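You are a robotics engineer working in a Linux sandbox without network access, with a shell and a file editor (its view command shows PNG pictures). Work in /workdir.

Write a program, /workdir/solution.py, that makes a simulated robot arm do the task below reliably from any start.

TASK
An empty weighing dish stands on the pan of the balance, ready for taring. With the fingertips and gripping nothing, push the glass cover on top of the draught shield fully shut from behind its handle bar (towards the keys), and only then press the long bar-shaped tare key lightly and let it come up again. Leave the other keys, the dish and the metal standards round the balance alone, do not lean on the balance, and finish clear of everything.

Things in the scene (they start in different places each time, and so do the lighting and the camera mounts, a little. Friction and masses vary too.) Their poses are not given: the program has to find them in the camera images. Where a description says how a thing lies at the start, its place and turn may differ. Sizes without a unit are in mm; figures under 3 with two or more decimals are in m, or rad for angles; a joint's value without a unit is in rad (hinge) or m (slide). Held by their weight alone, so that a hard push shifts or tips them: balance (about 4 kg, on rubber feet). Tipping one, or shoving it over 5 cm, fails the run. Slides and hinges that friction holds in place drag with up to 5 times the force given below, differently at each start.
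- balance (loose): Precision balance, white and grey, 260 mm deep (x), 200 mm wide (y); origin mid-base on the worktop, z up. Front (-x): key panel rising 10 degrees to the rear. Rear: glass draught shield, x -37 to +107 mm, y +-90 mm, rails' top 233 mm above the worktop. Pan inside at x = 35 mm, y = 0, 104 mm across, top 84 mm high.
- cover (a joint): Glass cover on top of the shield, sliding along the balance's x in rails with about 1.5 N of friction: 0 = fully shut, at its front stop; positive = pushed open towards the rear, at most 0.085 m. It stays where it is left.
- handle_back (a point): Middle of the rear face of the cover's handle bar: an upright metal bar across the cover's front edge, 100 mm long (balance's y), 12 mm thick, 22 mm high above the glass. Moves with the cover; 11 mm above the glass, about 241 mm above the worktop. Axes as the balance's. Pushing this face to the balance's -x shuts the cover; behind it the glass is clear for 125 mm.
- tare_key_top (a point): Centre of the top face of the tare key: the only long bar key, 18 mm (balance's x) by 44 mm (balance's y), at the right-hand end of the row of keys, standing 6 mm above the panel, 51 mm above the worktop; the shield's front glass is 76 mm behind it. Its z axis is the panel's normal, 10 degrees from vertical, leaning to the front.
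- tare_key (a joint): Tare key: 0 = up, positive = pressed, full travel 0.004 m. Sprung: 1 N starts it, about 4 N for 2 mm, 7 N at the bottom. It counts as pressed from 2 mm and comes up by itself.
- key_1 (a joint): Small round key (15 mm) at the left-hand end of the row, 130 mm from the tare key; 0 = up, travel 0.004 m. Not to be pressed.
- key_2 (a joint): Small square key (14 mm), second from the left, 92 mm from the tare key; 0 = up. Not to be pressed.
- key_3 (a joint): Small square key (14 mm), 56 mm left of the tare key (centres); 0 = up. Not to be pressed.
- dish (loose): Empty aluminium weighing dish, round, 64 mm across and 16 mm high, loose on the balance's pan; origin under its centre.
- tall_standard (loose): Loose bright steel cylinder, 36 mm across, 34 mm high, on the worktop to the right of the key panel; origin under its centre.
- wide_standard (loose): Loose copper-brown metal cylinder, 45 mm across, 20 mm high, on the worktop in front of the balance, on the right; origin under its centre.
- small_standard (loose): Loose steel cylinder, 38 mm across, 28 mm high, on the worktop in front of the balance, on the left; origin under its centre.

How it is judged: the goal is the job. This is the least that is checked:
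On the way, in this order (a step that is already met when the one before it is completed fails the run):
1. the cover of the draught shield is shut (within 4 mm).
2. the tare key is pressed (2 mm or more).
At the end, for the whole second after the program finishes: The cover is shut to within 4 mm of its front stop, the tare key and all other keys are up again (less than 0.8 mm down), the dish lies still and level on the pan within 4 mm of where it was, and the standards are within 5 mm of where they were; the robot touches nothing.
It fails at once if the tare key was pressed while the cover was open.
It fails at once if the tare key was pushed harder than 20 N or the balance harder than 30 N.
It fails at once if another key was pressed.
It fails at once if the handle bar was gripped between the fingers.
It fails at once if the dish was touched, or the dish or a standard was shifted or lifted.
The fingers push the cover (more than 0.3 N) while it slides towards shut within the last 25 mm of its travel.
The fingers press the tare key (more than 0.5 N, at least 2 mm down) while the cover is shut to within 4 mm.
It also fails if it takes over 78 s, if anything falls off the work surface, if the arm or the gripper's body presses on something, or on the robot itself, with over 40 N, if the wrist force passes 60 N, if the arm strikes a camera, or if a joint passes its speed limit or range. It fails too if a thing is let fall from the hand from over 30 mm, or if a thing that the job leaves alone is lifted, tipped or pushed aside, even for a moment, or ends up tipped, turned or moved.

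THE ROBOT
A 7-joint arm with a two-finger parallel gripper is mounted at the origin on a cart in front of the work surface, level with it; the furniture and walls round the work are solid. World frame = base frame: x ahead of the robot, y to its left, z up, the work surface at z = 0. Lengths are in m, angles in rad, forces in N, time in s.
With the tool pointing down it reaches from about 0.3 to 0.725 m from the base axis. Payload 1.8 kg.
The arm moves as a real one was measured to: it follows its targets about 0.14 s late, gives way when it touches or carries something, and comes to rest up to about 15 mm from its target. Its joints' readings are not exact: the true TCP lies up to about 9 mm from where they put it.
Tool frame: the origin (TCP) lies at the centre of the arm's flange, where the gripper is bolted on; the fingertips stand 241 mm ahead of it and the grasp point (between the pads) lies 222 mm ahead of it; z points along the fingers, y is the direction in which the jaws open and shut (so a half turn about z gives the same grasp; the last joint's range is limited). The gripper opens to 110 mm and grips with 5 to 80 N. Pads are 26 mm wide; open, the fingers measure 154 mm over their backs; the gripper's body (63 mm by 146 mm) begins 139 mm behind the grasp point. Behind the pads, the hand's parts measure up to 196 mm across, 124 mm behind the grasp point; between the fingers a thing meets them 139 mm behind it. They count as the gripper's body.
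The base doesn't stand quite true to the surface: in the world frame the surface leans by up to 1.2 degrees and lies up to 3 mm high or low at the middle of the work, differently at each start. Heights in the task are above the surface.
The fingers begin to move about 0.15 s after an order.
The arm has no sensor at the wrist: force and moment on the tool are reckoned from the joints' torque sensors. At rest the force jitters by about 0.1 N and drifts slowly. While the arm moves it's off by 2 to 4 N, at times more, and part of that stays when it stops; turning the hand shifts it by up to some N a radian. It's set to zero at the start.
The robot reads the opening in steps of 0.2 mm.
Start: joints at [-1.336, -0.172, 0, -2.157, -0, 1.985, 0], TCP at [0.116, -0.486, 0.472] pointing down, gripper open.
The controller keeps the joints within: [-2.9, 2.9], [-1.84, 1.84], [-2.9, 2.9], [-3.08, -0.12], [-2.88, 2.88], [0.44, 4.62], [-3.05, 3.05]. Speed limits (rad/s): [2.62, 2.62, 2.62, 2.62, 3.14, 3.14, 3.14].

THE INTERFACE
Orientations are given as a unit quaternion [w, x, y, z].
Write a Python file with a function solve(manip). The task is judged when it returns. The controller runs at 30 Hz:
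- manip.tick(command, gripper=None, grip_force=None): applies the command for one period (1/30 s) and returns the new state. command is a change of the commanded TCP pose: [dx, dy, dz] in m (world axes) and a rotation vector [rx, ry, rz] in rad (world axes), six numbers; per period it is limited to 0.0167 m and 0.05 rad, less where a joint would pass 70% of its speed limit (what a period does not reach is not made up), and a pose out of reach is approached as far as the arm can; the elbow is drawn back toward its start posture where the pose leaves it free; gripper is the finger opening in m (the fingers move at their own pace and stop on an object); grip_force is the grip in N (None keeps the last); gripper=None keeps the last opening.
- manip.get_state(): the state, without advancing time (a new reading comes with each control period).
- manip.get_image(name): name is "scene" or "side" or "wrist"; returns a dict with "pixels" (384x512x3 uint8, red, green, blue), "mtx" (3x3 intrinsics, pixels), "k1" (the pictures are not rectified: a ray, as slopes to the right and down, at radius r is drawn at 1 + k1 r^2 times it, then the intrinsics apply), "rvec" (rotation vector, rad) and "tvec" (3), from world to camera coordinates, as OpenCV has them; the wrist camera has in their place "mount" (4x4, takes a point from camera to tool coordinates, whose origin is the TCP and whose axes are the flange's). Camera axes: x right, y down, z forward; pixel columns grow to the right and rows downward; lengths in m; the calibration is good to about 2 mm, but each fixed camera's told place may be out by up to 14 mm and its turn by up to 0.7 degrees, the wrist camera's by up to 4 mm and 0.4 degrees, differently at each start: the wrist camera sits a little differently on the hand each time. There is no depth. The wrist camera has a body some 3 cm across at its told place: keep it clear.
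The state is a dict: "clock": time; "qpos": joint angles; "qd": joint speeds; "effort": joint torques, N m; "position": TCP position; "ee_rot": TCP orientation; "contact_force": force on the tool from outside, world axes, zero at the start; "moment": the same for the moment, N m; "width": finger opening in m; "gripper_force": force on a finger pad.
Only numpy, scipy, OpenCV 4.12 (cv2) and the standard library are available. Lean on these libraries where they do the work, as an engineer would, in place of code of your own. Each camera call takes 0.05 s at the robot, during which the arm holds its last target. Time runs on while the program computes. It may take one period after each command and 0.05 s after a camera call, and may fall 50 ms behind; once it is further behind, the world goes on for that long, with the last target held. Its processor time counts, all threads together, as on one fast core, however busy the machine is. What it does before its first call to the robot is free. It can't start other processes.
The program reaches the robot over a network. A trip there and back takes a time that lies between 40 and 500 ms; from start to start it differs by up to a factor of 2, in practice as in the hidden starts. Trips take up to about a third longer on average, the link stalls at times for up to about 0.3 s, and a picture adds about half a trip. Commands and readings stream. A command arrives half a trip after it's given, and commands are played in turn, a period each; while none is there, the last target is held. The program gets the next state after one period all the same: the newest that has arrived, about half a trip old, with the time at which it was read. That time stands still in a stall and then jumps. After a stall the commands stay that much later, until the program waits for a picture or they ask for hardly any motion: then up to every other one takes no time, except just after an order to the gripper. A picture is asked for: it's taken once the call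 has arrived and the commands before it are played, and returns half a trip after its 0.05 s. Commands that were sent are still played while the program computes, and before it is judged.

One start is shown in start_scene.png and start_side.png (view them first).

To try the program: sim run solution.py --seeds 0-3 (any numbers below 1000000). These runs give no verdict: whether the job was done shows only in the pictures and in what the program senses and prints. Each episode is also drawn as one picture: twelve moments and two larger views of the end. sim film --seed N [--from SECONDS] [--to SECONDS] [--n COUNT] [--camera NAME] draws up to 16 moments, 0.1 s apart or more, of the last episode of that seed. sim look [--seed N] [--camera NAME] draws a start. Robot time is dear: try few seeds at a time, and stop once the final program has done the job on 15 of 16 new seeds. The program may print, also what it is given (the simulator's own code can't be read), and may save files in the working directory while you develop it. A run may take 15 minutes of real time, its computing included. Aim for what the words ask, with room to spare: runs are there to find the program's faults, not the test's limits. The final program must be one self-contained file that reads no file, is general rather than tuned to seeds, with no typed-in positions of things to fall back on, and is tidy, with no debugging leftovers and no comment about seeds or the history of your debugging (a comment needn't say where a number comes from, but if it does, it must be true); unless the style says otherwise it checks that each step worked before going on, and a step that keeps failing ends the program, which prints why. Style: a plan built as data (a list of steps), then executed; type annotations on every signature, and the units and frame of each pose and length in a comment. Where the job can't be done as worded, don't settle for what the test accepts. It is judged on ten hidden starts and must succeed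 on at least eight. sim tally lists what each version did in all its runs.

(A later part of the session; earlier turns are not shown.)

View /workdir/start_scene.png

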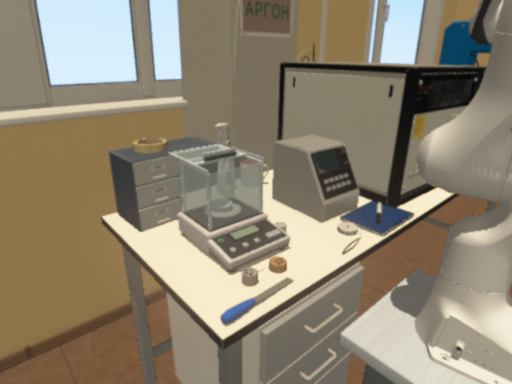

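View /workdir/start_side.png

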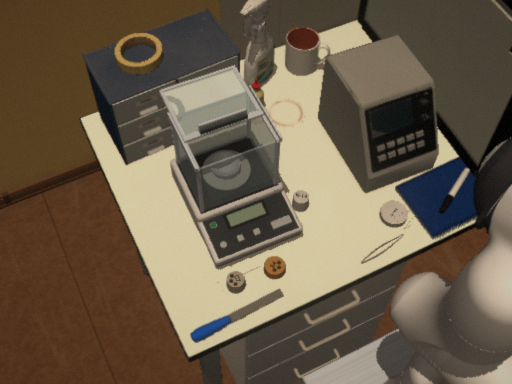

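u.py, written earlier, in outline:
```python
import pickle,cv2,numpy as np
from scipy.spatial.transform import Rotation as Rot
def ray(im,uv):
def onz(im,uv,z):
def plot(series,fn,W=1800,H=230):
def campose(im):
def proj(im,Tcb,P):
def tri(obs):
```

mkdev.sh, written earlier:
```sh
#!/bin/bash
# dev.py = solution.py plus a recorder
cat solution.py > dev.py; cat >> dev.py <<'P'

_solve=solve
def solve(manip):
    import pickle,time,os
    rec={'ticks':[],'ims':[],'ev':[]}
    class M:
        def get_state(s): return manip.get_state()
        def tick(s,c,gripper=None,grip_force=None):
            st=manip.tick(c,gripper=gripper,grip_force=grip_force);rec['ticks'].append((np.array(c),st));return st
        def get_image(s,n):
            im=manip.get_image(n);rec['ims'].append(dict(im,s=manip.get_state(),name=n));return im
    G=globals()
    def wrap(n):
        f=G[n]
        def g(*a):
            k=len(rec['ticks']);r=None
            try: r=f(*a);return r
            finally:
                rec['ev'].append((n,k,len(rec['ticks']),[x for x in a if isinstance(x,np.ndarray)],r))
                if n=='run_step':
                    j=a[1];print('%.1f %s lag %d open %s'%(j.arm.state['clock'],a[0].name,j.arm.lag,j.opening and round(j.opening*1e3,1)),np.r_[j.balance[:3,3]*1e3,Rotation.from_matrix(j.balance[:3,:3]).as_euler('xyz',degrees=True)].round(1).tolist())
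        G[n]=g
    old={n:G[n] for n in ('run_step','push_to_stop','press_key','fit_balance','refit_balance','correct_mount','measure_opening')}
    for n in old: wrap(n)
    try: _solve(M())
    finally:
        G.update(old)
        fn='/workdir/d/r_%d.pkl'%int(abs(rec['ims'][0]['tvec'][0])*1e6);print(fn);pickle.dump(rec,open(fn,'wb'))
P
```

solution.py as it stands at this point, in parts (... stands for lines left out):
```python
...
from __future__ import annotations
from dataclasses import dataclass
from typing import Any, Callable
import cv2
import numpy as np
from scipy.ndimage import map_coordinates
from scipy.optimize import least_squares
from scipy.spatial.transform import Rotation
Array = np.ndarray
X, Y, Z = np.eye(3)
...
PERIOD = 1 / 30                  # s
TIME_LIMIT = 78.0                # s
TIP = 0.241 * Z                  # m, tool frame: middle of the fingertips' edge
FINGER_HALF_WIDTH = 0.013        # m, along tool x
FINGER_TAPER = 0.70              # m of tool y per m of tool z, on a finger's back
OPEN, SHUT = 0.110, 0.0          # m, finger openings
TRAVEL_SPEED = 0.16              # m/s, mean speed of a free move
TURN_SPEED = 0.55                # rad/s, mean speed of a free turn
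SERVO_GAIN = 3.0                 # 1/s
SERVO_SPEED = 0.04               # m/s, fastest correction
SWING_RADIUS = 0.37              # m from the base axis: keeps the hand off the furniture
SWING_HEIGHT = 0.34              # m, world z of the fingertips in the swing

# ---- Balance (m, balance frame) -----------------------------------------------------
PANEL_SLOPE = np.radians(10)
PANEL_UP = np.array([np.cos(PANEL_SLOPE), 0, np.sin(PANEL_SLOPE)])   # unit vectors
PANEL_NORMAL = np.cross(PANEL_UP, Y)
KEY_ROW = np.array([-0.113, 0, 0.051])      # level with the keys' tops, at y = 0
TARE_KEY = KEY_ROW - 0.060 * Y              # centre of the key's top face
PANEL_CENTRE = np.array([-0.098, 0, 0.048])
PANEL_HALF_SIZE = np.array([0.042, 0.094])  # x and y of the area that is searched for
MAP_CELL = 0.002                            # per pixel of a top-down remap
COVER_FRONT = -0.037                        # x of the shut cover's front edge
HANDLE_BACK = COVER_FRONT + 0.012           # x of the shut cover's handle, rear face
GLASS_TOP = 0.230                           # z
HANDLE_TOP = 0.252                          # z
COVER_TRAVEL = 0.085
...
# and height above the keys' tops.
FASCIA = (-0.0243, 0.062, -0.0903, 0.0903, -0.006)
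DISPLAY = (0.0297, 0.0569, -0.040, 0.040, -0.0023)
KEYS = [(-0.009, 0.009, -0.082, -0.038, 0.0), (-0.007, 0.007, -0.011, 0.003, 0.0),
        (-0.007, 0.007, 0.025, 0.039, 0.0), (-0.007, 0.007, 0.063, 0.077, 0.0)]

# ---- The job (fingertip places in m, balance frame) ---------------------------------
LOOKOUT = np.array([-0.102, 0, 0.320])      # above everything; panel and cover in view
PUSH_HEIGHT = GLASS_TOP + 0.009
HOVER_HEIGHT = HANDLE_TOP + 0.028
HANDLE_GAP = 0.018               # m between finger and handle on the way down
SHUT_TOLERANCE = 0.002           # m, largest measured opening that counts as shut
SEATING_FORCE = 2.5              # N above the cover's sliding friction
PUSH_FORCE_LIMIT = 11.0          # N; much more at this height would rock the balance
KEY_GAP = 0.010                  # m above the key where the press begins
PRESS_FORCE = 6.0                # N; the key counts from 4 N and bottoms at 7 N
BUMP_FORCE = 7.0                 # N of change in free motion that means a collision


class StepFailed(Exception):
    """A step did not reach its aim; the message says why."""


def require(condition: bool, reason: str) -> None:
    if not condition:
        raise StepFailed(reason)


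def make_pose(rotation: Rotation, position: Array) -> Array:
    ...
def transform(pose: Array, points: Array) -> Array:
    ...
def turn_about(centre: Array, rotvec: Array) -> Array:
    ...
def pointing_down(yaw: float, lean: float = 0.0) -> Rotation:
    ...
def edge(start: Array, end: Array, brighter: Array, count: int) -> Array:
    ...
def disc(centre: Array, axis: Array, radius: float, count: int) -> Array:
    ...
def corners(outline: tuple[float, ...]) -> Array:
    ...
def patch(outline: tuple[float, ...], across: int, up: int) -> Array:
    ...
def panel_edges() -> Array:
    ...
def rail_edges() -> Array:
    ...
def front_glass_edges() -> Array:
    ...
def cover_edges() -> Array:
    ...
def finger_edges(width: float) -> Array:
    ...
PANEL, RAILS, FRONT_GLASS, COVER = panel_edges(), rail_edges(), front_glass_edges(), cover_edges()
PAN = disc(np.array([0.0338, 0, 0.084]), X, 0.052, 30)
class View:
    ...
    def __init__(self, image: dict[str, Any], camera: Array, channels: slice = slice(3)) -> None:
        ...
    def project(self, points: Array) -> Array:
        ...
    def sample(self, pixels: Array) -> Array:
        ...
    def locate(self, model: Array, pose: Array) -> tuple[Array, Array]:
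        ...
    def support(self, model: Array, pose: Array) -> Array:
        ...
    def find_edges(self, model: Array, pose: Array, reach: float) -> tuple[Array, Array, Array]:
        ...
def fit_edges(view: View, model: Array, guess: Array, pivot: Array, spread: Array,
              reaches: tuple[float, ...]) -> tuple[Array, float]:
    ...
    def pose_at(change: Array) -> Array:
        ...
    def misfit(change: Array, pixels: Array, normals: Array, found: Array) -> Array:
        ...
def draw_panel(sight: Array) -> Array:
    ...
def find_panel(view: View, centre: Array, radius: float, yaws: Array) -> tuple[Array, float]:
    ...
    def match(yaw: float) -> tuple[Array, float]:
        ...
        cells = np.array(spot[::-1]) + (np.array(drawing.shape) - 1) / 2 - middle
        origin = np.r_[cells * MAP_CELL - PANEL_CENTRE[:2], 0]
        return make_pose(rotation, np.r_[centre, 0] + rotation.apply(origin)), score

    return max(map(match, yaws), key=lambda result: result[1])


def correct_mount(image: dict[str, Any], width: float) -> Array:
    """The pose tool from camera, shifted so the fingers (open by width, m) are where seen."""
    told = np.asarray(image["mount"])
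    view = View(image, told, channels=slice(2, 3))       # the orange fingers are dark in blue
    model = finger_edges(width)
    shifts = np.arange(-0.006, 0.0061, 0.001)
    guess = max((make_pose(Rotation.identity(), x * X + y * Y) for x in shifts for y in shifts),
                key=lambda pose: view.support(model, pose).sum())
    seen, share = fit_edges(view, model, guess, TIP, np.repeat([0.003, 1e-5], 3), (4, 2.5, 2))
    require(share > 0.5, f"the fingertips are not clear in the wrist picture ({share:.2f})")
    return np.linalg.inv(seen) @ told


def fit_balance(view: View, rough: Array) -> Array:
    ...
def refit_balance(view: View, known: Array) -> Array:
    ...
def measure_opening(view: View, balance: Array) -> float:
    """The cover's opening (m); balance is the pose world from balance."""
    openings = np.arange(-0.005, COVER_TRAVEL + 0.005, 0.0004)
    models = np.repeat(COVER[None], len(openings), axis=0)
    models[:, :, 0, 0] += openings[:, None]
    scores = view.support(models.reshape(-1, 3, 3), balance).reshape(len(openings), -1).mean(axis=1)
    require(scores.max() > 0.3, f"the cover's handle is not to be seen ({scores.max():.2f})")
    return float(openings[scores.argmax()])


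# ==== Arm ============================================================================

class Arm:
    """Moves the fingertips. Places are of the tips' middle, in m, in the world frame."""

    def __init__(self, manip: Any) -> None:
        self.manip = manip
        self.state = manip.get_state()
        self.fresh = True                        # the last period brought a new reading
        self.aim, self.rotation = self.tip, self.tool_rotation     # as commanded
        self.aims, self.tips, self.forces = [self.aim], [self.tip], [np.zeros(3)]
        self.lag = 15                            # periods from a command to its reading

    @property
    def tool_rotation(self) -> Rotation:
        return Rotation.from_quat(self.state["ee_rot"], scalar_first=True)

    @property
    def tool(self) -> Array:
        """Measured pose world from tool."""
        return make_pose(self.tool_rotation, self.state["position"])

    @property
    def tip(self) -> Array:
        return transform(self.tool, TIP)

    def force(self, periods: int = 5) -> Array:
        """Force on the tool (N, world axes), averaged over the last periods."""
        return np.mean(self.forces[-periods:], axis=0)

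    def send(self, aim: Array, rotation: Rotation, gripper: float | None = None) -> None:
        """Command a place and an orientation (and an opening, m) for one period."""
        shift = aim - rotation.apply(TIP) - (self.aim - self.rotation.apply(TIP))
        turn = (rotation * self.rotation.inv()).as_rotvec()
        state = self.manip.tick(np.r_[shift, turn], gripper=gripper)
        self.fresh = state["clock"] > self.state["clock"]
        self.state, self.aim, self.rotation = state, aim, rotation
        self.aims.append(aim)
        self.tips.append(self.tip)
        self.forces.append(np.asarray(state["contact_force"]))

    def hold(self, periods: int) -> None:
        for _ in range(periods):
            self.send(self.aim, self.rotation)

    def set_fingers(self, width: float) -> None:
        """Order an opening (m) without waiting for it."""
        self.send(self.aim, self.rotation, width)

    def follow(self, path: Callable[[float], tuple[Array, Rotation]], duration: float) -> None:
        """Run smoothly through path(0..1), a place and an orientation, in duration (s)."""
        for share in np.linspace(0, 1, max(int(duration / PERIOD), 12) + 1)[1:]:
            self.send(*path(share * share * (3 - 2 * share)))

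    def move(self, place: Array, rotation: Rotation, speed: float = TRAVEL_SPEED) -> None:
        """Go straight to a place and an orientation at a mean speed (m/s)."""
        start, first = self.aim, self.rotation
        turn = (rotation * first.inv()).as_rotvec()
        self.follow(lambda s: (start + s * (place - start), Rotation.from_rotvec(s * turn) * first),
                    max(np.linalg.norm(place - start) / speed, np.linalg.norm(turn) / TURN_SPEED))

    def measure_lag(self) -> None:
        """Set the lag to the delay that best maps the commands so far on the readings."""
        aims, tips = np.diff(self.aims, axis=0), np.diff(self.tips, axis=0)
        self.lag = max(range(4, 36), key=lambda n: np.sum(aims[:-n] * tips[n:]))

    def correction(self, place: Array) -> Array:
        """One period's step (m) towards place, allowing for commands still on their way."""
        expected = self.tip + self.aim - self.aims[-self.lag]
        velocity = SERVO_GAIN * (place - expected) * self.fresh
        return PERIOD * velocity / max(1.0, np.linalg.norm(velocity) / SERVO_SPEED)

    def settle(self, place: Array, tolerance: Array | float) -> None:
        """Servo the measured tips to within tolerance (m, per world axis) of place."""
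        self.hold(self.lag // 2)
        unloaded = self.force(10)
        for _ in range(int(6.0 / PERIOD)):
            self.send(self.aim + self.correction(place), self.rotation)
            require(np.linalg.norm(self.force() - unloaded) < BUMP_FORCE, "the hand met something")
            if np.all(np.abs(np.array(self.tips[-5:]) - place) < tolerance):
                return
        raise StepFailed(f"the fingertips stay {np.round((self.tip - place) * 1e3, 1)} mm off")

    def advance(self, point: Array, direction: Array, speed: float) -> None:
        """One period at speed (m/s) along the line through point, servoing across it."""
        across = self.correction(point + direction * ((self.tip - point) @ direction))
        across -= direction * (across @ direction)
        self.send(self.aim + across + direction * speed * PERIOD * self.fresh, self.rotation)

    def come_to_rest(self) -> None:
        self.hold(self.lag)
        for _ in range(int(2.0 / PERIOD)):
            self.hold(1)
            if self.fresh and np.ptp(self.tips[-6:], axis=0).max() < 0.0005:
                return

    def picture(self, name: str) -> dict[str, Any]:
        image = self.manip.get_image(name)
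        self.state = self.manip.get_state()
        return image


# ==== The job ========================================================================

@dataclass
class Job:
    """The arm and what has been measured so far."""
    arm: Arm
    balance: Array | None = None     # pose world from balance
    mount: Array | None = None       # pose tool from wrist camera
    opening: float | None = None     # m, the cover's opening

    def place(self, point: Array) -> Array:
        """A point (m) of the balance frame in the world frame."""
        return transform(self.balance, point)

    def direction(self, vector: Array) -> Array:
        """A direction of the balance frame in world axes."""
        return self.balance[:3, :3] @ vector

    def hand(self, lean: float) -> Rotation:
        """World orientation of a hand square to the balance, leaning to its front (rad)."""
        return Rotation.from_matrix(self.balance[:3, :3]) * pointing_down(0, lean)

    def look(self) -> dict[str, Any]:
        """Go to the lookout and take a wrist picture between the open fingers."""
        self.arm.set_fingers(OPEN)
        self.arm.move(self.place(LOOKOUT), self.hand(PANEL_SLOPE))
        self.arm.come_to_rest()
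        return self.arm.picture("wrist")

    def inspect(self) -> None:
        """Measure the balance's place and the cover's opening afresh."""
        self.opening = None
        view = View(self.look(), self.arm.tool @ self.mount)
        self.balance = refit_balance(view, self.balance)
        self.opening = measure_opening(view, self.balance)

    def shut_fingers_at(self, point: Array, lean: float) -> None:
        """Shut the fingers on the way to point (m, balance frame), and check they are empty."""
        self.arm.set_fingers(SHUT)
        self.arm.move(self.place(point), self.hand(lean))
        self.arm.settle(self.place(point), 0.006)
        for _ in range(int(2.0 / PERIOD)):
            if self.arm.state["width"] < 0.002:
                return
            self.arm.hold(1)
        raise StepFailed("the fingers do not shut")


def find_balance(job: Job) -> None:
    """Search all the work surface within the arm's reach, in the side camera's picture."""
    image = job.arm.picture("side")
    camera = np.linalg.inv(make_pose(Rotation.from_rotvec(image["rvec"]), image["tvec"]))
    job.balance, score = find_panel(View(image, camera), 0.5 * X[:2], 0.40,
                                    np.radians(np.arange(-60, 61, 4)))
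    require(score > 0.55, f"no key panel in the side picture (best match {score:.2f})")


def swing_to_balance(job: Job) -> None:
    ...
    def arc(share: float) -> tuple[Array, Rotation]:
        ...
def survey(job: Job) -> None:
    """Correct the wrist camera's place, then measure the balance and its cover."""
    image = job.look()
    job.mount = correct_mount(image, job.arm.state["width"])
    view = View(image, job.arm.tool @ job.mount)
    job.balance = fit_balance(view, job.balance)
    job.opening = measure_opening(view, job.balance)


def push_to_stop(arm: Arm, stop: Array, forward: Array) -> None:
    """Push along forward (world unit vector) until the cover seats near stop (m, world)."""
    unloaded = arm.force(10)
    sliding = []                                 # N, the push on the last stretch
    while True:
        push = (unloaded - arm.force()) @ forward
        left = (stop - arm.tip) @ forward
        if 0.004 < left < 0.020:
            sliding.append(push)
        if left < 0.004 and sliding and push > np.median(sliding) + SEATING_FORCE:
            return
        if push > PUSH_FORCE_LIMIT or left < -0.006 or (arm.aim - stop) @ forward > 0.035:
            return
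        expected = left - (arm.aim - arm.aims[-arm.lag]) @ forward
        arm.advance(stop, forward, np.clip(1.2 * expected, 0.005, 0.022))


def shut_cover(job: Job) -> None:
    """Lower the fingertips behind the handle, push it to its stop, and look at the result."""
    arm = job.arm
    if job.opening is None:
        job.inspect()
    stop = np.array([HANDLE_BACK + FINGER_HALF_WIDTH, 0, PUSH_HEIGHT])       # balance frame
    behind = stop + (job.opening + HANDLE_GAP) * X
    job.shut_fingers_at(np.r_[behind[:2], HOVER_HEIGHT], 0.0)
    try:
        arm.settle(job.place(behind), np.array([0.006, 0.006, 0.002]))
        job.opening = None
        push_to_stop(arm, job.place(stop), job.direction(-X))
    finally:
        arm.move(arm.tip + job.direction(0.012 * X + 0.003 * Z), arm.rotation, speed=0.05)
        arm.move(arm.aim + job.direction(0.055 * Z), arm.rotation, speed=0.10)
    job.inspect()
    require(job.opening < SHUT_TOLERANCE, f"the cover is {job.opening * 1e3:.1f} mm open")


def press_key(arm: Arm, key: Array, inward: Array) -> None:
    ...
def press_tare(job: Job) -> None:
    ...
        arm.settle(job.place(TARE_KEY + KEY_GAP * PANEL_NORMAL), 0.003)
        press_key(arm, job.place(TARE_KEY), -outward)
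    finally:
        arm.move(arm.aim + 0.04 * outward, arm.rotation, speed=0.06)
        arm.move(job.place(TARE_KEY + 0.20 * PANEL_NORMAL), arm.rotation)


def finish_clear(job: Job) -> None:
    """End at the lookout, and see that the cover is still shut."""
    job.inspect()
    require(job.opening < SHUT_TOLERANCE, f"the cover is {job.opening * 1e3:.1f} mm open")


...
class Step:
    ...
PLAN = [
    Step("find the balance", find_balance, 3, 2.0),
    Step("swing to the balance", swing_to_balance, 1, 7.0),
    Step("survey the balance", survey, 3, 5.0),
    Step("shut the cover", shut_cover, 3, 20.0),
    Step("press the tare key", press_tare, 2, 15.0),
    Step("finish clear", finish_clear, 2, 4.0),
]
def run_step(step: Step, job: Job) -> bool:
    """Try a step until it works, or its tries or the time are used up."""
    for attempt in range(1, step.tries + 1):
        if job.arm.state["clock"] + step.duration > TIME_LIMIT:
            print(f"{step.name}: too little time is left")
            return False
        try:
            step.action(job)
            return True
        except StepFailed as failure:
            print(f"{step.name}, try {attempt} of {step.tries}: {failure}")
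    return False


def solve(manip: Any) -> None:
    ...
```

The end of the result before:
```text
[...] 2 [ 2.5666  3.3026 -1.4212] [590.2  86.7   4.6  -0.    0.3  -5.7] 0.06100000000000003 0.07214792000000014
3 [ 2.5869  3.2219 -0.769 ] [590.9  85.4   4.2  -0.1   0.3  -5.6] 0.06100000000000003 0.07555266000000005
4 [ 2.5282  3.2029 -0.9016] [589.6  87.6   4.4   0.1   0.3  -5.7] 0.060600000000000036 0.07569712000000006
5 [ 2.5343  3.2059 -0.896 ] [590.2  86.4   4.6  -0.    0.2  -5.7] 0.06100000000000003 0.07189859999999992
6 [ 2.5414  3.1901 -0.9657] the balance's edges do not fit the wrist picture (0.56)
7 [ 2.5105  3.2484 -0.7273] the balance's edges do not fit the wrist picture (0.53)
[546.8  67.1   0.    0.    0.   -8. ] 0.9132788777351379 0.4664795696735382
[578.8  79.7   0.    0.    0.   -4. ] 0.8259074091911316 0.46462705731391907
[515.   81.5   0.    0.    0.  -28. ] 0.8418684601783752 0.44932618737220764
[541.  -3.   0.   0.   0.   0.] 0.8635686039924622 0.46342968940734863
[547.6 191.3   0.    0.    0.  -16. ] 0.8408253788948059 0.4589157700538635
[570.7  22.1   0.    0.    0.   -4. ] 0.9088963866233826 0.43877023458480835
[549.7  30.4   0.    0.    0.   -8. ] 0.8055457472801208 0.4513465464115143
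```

```bash
cd /workdir; sed -i 's/score > 0.55/score > 0.6/' solution.py; ./mkdev.sh; sim run dev.py --seeds 1
cat > an.py <<'E'
from u import *
import sys,glob,os
import solution as S
fn=sys.argv[1] if len(sys.argv)>1 else max(glob.glob('d/r_*'),key=os.path.getmtime)
r=pickle.load(open(fn,'rb'));st=[s for c,s in r['ticks']]
t=np.arange(len(st))/30
R=Rot.from_quat([s['ee_rot'] for s in st],scalar_first=True);tip=np.array([s['position'] for s in st])+R.apply(S.TIP)
s0=r['ims'][0]['s'];p=s0['position'].copy();Q=Rot.from_quat(s0['ee_rot'],scalar_first=True);aim=[]
for c,_ in r['ticks']: p=p+c[:3];Q=Rot.from_rotvec(c[3:])*Q;aim.append(p+Q.apply(S.TIP))
aim=np.array(aim);F=np.array([s['contact_force'] for s in st]);ser=[]
for n,a,b,args,res in r['ev']:
    if n in('push_to_stop','press_key'):
        o,d=args;e1=np.cross([0,0,1],d) if n[1]=='u' else np.cross(d,[1,0,0]);e1/=np.linalg.norm(e1);B=np.array([d,e1,np.cross(d,e1)]);k=slice(a-60,b+40)
        ser+=[(n+' along tip/aim %.1f-%.1f'%(t[a],t[b]),t[k],np.clip(np.c_[(tip[k]-o)@d,(aim[k]-o)@d]*1e3,-30,50)),('across tip, aim',t[k],np.clip(np.c_[(tip[k]-o)@B[1:].T,(aim[k]-o)@B[1:].T]*1e3,-15,15)),('force, padforce',t[k],np.c_[-(F[k]-F[a-10:a].mean(0))@B.T,[s['gripper_force'] for s in st[k]]])]
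    elif n=='correct_mount': print('mount',(res-r['ims'][1]['mount'])[:3,3]*1e3)
if ser: plot(ser,'m.png',W=1500,H=max(130,1500//len(ser)))
cv2.imwrite('m2.png',np.hstack([cv2.resize(i['pixels'][:300,110:430,::-1],None,fx=2,fy=2,interpolation=cv2.INTER_CUBIC) for i in r['ims'] if i['name']=='wrist'][:4]))
E
python3 an.py
```

View /workdir/m.png

View /workdir/m2.png

```text
seed 1: ran (38.07 s, 0.26 s of it while the program computed)
  peaks (forces smoothed over 0.04 s; joint_speed as a share of its limit): {'wrist_N': 8.43, 'joint_speed': 0.43}
  printed:
    0.3 find the balance lag 15 open None [578.8, 79.7, 0.0, 0.0, 0.0, -4.0]
    6.1 swing to the balance lag 13 open None [578.8, 79.7, 0.0, 0.0, 0.0, -4.0]
    8.2 survey the balance lag 13 open 60.6 [590.1, 85.7, 5.2, -0.1, 0.1, -5.7]
    22.9 shut the cover lag 13 open 0.2 [590.1, 86.0, 4.7, -0.1, 0.1, -5.8]
    tare key: 7.1 N, 4.2 mm below its top as seen
    34.6 press the tare key lag 13 open 0.2 [590.1, 86.0, 4.7, -0.1, 0.1, -5.8]
    36.6 finish clear lag 13 open 0.2 [589.9, 86.5, 4.6, -0.1, 0.1, -5.7]
    Done: the cover is shut (seen at 0.2 mm) and the balance tared.
    /workdir/d/r_301008.pkl
seed 1 drawn, picture: /workdir/pics/film_3_1.png
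1 run
mount [ 2.5424  3.2071 -0.8136]
```

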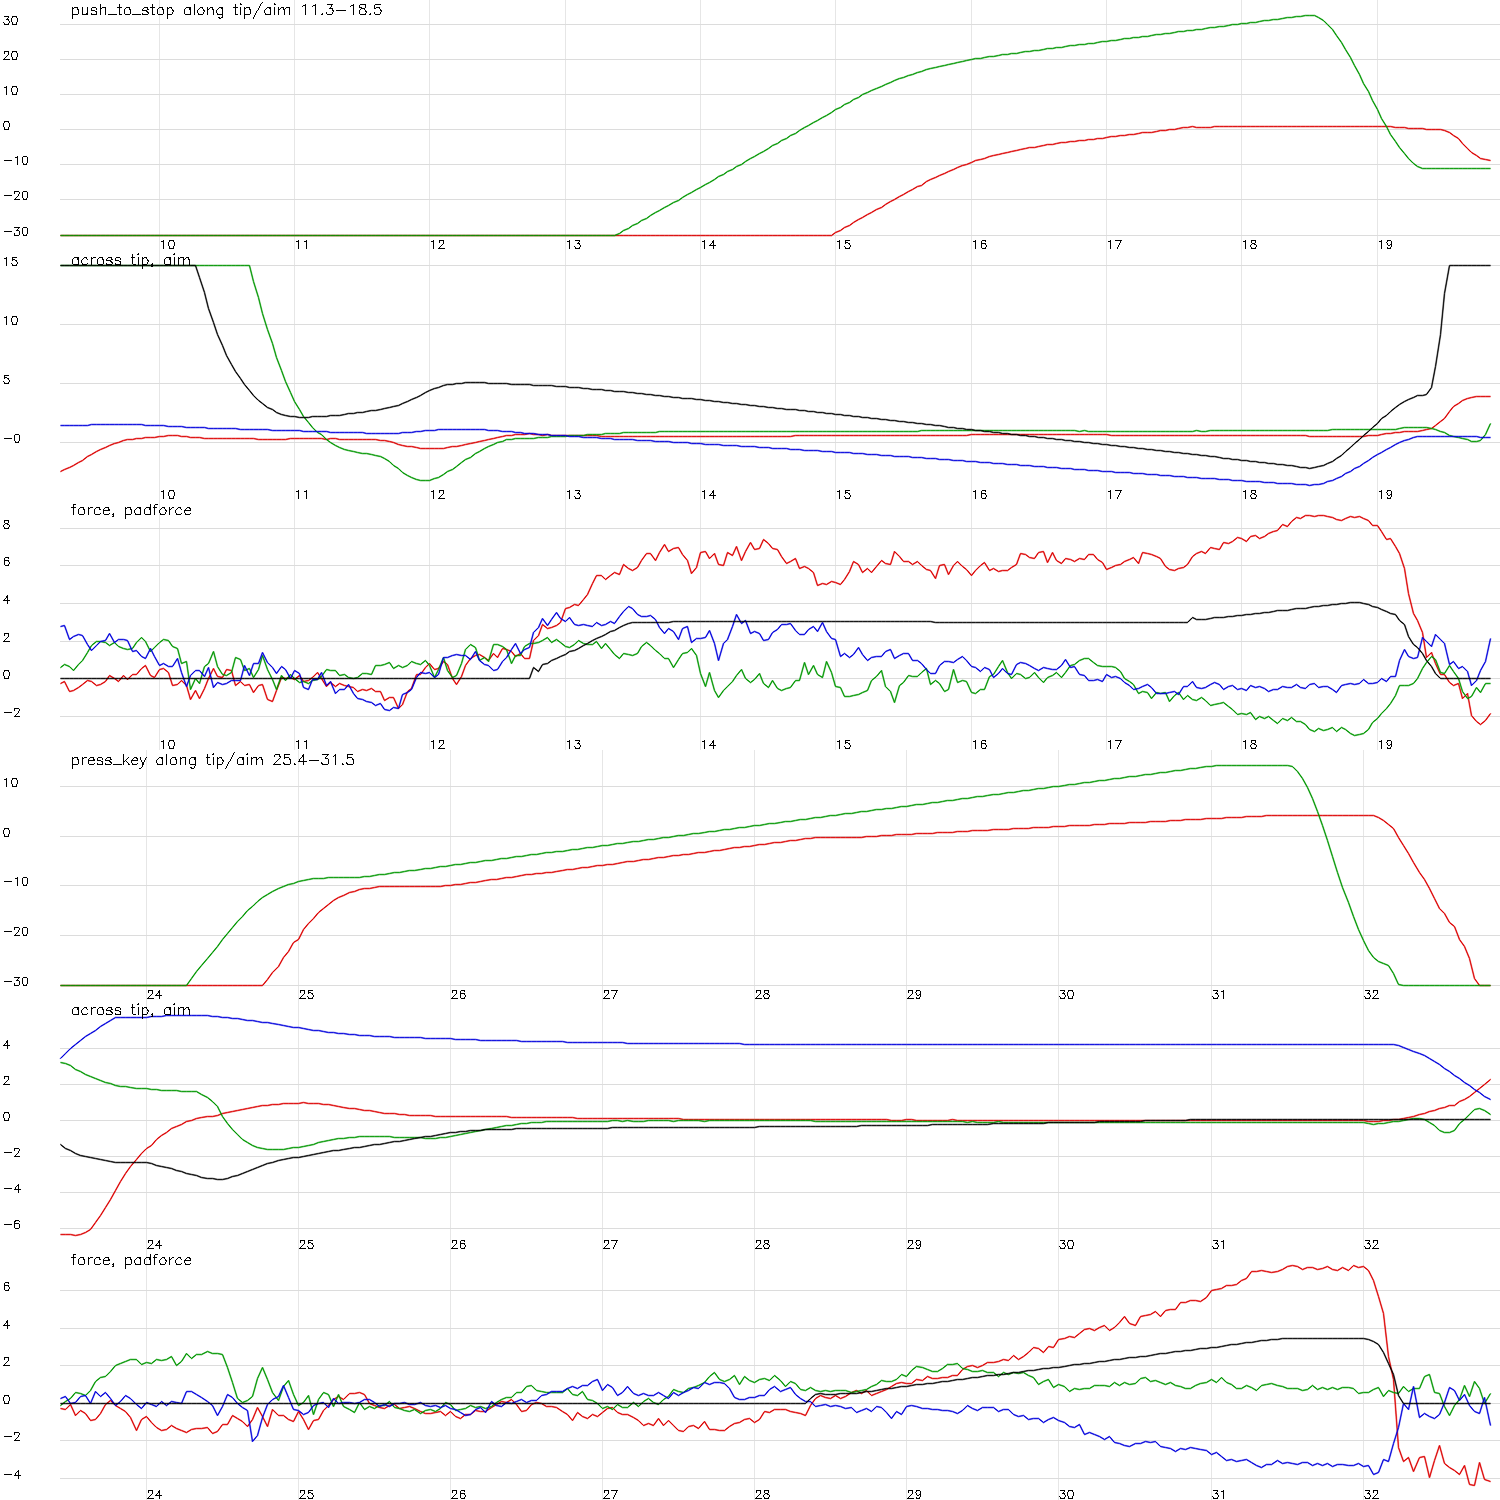

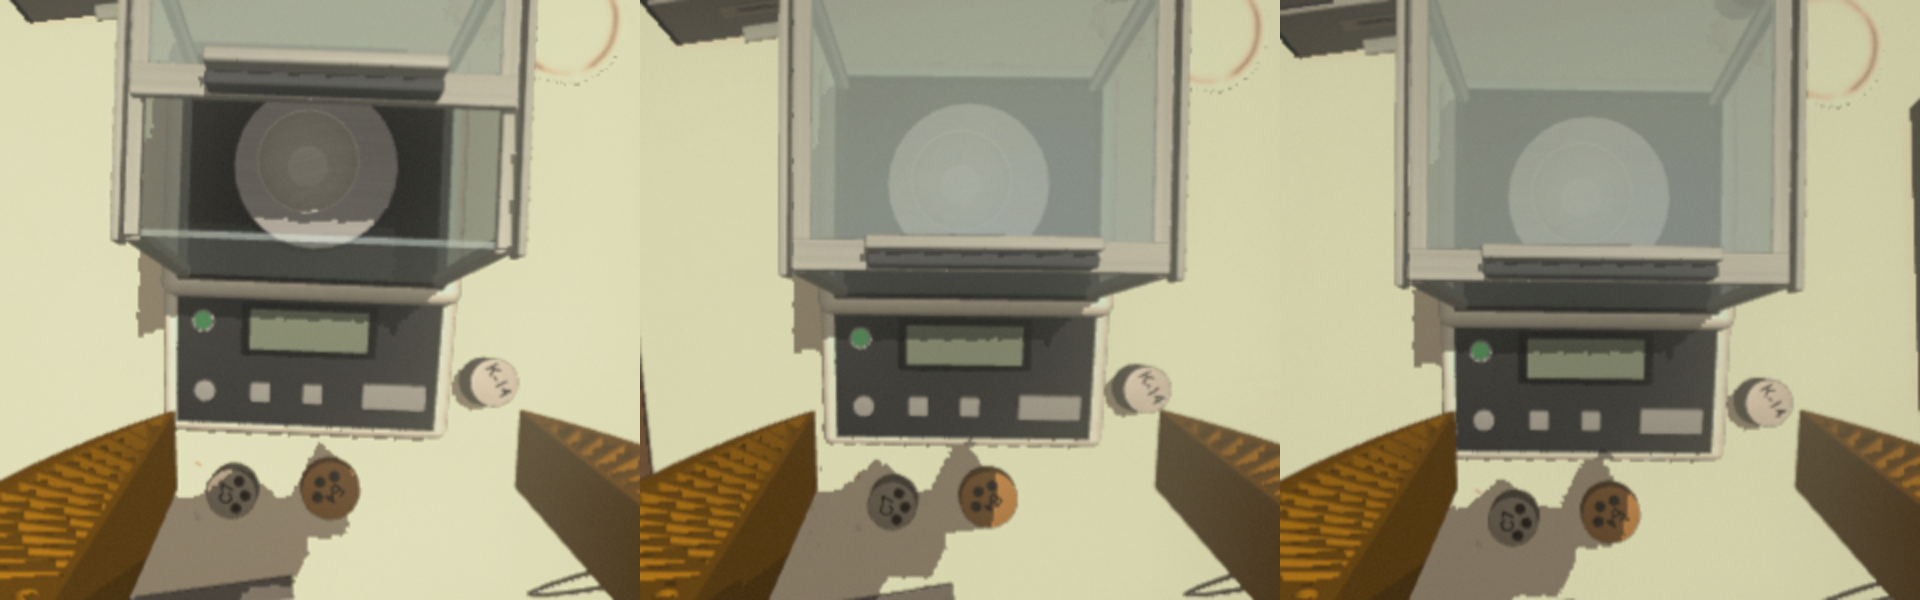

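```bash
cd /workdir; python3 - <<'E'
s=open('solution.py').read()
def rep(a,b):
    global s
    assert s.count(a)==1,a
    s=s.replace(a,b)
def between(a,b,new):
    global s
    i=s.index(a);j=s.index(b,i);s=s[:i]+new+s[j:]
between('LOOKOUT = ','\n\nclass StepFailed','''LOOKOUT = np.array([-0.102, 0, 0.320])      # above everything; panel and cover in view
LOOKOUT_SHIFT = np.array([0.006, -0.015, 0.008])    # added at each retry, for another view
PUSH_HEIGHT = GLASS_TOP + 0.009
HOVER_HEIGHT = HANDLE_TOP + 0.028
PUSH_TWIST = np.radians(20)      # about z: one finger leads, so the bar is never between the two
PUSH_REACH = 0.015               # m from the tips' middle to where the twisted hand meets the bar
HANDLE_GAP = 0.018               # m between finger and handle on the way down
SHUT_TOLERANCE = 0.0025          # m, largest measured opening that counts as shut
SEATING_FORCE = 1.5              # N above the cover's sliding friction
PUSH_FORCE_LIMIT = 10.5          # N; much more at this height would rock the balance
KEY_GAP = 0.010                  # m above the key where the press begins
PRESS_FORCE = 5.3                # N; the key counts from 4 N and bottoms at 7 N
PRESS_TRAVEL = 0.0026            # m that the fingertips must sink in with the key
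TOUCH_FORCE = 0.3                # N on the fingers that means contact
BUMP_FORCE = 15.0                # N of change in the arm's force that ends any slow move
''')
rep('''    def force(self, periods: int = 5) -> Array:
        """Force on the tool (N, world axes), averaged over the last periods."""
        return np.mean(self.forces[-periods:], axis=0)
''','''    @property
    def force(self) -> Array:
        """The arm's estimate of the force on the tool (N, world axes), smoothed."""
        return np.mean(self.forces[-6:], axis=0)

    @property
    def touch(self) -> float:
        """Contact force (N) on both fingers together; the reading is that of one pad."""
        return 2 * self.state["gripper_force"]
''')
rep('''    def correction(self, place: Array) -> Array:
        """One period's step (m) towards place, allowing for commands still on their way."""
        expected = self.tip + self.aim - self.aims[-self.lag]
        velocity = SERVO_GAIN * (place - expected) * self.fresh
        return PERIOD * velocity / max(1.0, np.linalg.norm(velocity) / SERVO_SPEED)
''','''    @property
    def expected(self) -> Array:
        """Where the tips will be once the commands still on their way have acted."""
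        return self.tip + self.aim - self.aims[-self.lag]

    def servo(self, error: Array, feed: Array | float = 0.0) -> None:
        """One period that works off error (m) and adds feed (m/s); waits if the link stalls."""
        velocity = SERVO_GAIN * error
        velocity = feed + velocity / max(1.0, np.linalg.norm(velocity) / SERVO_SPEED)
        self.send(self.aim + PERIOD * velocity * self.fresh, self.rotation)
''')
rep('''        unloaded = self.force(10)
        for _ in range(int(6.0 / PERIOD)):
            self.send(self.aim + self.correction(place), self.rotation)
            require(np.linalg.norm(self.force() - unloaded) < BUMP_FORCE, "the hand met something")
''','''        unloaded = self.force
        for _ in range(int(6.0 / PERIOD)):
            self.servo(place - self.expected)
            require(self.touch < TOUCH_FORCE and np.linalg.norm(self.force - unloaded) < BUMP_FORCE,
                    "the hand met something")
''')
between('    def advance(','    def come_to_rest','''    def advance(self, point: Array, direction: Array, speed: float) -> None:
        """One period at speed (m/s) along the line through point, servoing across it.

        In contact friction holds the tips, so a small error is left rather than fought.
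        """
        error = point - self.expected
        error -= direction * (error @ direction)
        if self.touch > TOUCH_FORCE:
            error -= np.clip(error, -CONTACT_SLACK, CONTACT_SLACK)
        self.servo(error, speed * direction)

''')
rep('''SWING_RADIUS =''','''CONTACT_SLACK = 0.002            # m of sideways error that is left alone in contact
MAX_LEAD = 0.055                 # m that the command may run ahead of the soft arm
SWING_RADIUS =''')
rep('''    opening: float | None = None     # m, the cover's opening
''','''    opening: float | None = None     # m, the cover's opening as last seen
    seated: bool = False             # the fingers have felt the cover at its stop
    retry: int = 0                   # failed tries of the current step
''')
rep('''    def hand(self, lean: float) -> Rotation:
        """World orientation of a hand square to the balance, leaning to its front (rad)."""
        return Rotation.from_matrix(self.balance[:3, :3]) * pointing_down(0, lean)
''','''    def hand(self, twist: float = 0.0, lean: float = 0.0) -> Rotation:
        """World orientation of a hand turned from the balance's x and leaning to its front (rad)."""
        return Rotation.from_matrix(self.balance[:3, :3]) * pointing_down(twist, lean)
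''')
rep('self.place(LOOKOUT), self.hand(PANEL_SLOPE))','self.place(LOOKOUT + self.retry * LOOKOUT_SHIFT), self.hand(lean=PANEL_SLOPE))')
rep('point: Array, lean: float) -> None:','point: Array, rotation: Rotation) -> None:')
rep('self.arm.move(self.place(point), self.hand(lean))','self.arm.move(self.place(point), rotation)')
between('def push_to_stop','def finish_clear','''def push_to_stop(arm: Arm, stop: Array, forward: Array) -> bool:
    """Push along forward (world unit vector); True if the cover seats near stop (m, world)."""
    unloaded = arm.force
    friction = 0.0                               # N, felt on the last stretch before the stop
    while True:
        left = (stop - arm.tip) @ forward
        if 0.004 < left < 0.020:
            friction = max(friction, arm.touch)
        enough = friction + SEATING_FORCE if friction > TOUCH_FORCE else PUSH_FORCE_LIMIT
        if arm.touch > min(enough, PUSH_FORCE_LIMIT):
            return abs(left) < 0.006
        if (left < -0.006 or (arm.aim - arm.tip) @ forward > MAX_LEAD
                or np.linalg.norm(arm.force - unloaded) > BUMP_FORCE):
            return False
        arm.advance(stop, forward, np.clip(1.2 * (stop - arm.expected) @ forward, 0.006, 0.022))


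def push_cover(job: Job) -> None:
    """Lower the fingertips behind the handle, push it to its stop, and lift them off."""
    arm = job.arm
    stop = np.array([HANDLE_BACK + PUSH_REACH, 0, PUSH_HEIGHT])       # m, balance frame
    behind = stop + (job.opening + HANDLE_GAP) * X
    job.opening = None
    job.shut_fingers_at(np.r_[behind[:2], HOVER_HEIGHT], job.hand(twist=PUSH_TWIST))
    try:
        arm.settle(job.place(behind), np.array([0.006, 0.006, 0.002]))
        job.seated = push_to_stop(arm, job.place(stop), job.direction(-X))
    finally:
        arm.move(arm.tip + job.direction(0.012 * X + 0.005 * Z), arm.rotation, speed=0.05)
        arm.move(arm.aim + job.direction(0.055 * Z), arm.rotation, speed=0.10)


def shut_cover(job: Job) -> None:
    """Push the cover until it is both felt and seen to be shut."""
    if job.opening is None:
        job.inspect()
    if job.opening >= SHUT_TOLERANCE or not job.seated:
        push_cover(job)
        job.inspect()
    require(job.opening < SHUT_TOLERANCE, f"the cover is {job.opening * 1e3:.1f} mm open")
    require(job.seated, "the cover's stop was not felt")


def press_key(arm: Arm, key: Array, inward: Array) -> None:
    """Press along inward (world unit vector) on a key's top (m, world), then ease off."""
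    def depth() -> float:
        """How far (m) the tips are below the key's top as it was seen."""
        return (arm.tip - key) @ inward

    unloaded = arm.force
    top = depth()                                # m, the last depth without contact
    while arm.touch < PRESS_FORCE:
        if arm.touch < TOUCH_FORCE:
            top = depth()
        require(top < 0.007, "the fingertips did not meet the key")
        require((arm.aim - arm.tip) @ inward < MAX_LEAD
                and np.linalg.norm(arm.force - unloaded) < BUMP_FORCE, "the press is blocked")
        arm.advance(key, inward, 0.004)
    arm.hold(arm.lag)
    travel, force = depth() - top, arm.touch
    require(travel > PRESS_TRAVEL, f"the key gave only {travel * 1e3:.1f} mm at {force:.1f} N")

    while arm.touch > TOUCH_FORCE:
        require((arm.tip - arm.aim) @ inward < MAX_LEAD, "the fingertips do not come off the key")
        arm.advance(key, inward, -0.012)
    require(depth() < top + 0.001, "the key did not follow the fingertips up")
    print(f"The tare key went down {travel * 1e3:.1f} mm at {force:.1f} N and came up again.")


def press_tare(job: Job) -> None:
    """Come down along the panel's normal, work the key, and go back the same way."""
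    arm = job.arm
    outward = job.direction(PANEL_NORMAL)
    try:
        job.shut_fingers_at(TARE_KEY + 0.040 * PANEL_NORMAL, job.hand(lean=PANEL_SLOPE))
        arm.settle(job.place(TARE_KEY + KEY_GAP * PANEL_NORMAL), 0.003)
        press_key(arm, job.place(TARE_KEY), -outward)
    finally:
        arm.move(arm.aim + 0.04 * outward, arm.rotation, speed=0.08)
        arm.move(job.place(TARE_KEY + 0.20 * PANEL_NORMAL), arm.rotation)


''')
rep('''    for attempt in range(1, step.tries + 1):
''','''    for retry in range(step.tries):
        job.retry = retry
''')
rep('try {attempt} of','try {retry + 1} of')
open('solution.py','w').write(s)
E
./mkdev.sh; sim run dev.py --seeds 2; python3 an.py; python3 -c "
from u import *
o=pickle.load(open('d/p0.pkl','rb'));sd,sc=o['side'],o['scene']
print(onz(sd,[[347,183],[296,120]],0), tri([(sd,(300,57)),(sc,(283,130))]), tri([(sd,(335,101)),(sc,(318,139))]),tri([(sd,(224,5)),(sc,(228,114))]))"
```

View /workdir/m.png

View /workdir/pics/film_4_2.png

```text
seed 2: ran (39.77 s, 0.28 s of it while the program computed)
  peaks (forces smoothed over 0.04 s; joint_speed as a share of its limit): {'wrist_N': 10.14, 'joint_speed': 0.37}
  printed:
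    0.2 find the balance lag 15 open None [567.1, 124.0, 0.0, 0.0, 0.0, -28.0]
    6.1 swing to the balance lag 11 open None [567.1, 124.0, 0.0, 0.0, 0.0, -28.0]
    9.1 survey the balance lag 11 open 70.6 [557.0, 111.9, 5.2, 1.1, -0.5, -27.4]
    24.1 shut the cover lag 11 open -0.2 [557.2, 111.8, 5.4, 1.1, -0.5, -27.5]
    The tare key went down 4.1 mm at 6.0 N and came up again.
    36.5 press the tare key lag 11 open -0.2 [557.2, 111.8, 5.4, 1.1, -0.5, -27.5]
    38.3 finish clear lag 11 open -0.2 [557.1, 112.2, 5.4, 1.1, -0.5, -27.4]
    Done: the cover is shut (seen at -0.2 mm) and the balance tared.
    /workdir/d/r_348348.pkl
seed 2 drawn, picture: /workdir/pics/film_4_2.png
1 run
mount [ 3.8449 -0.3439 -1.3625]
[[ 0.4554 -0.1802  0.    ]
 [ 0.6681 -0.1811  0.    ]] (array([ 0.6852, -0.182 ,  0.2047]), [np.float64(5.0), np.float64(5.0)]) (array([ 0.5391, -0.1758,  0.2065]), [np.float64(1.5), np.float64(1.5)]) (array([ 0.8816, -0.1049,  0.2381]), [np.float64(4.4), np.float64(4.4)])
```

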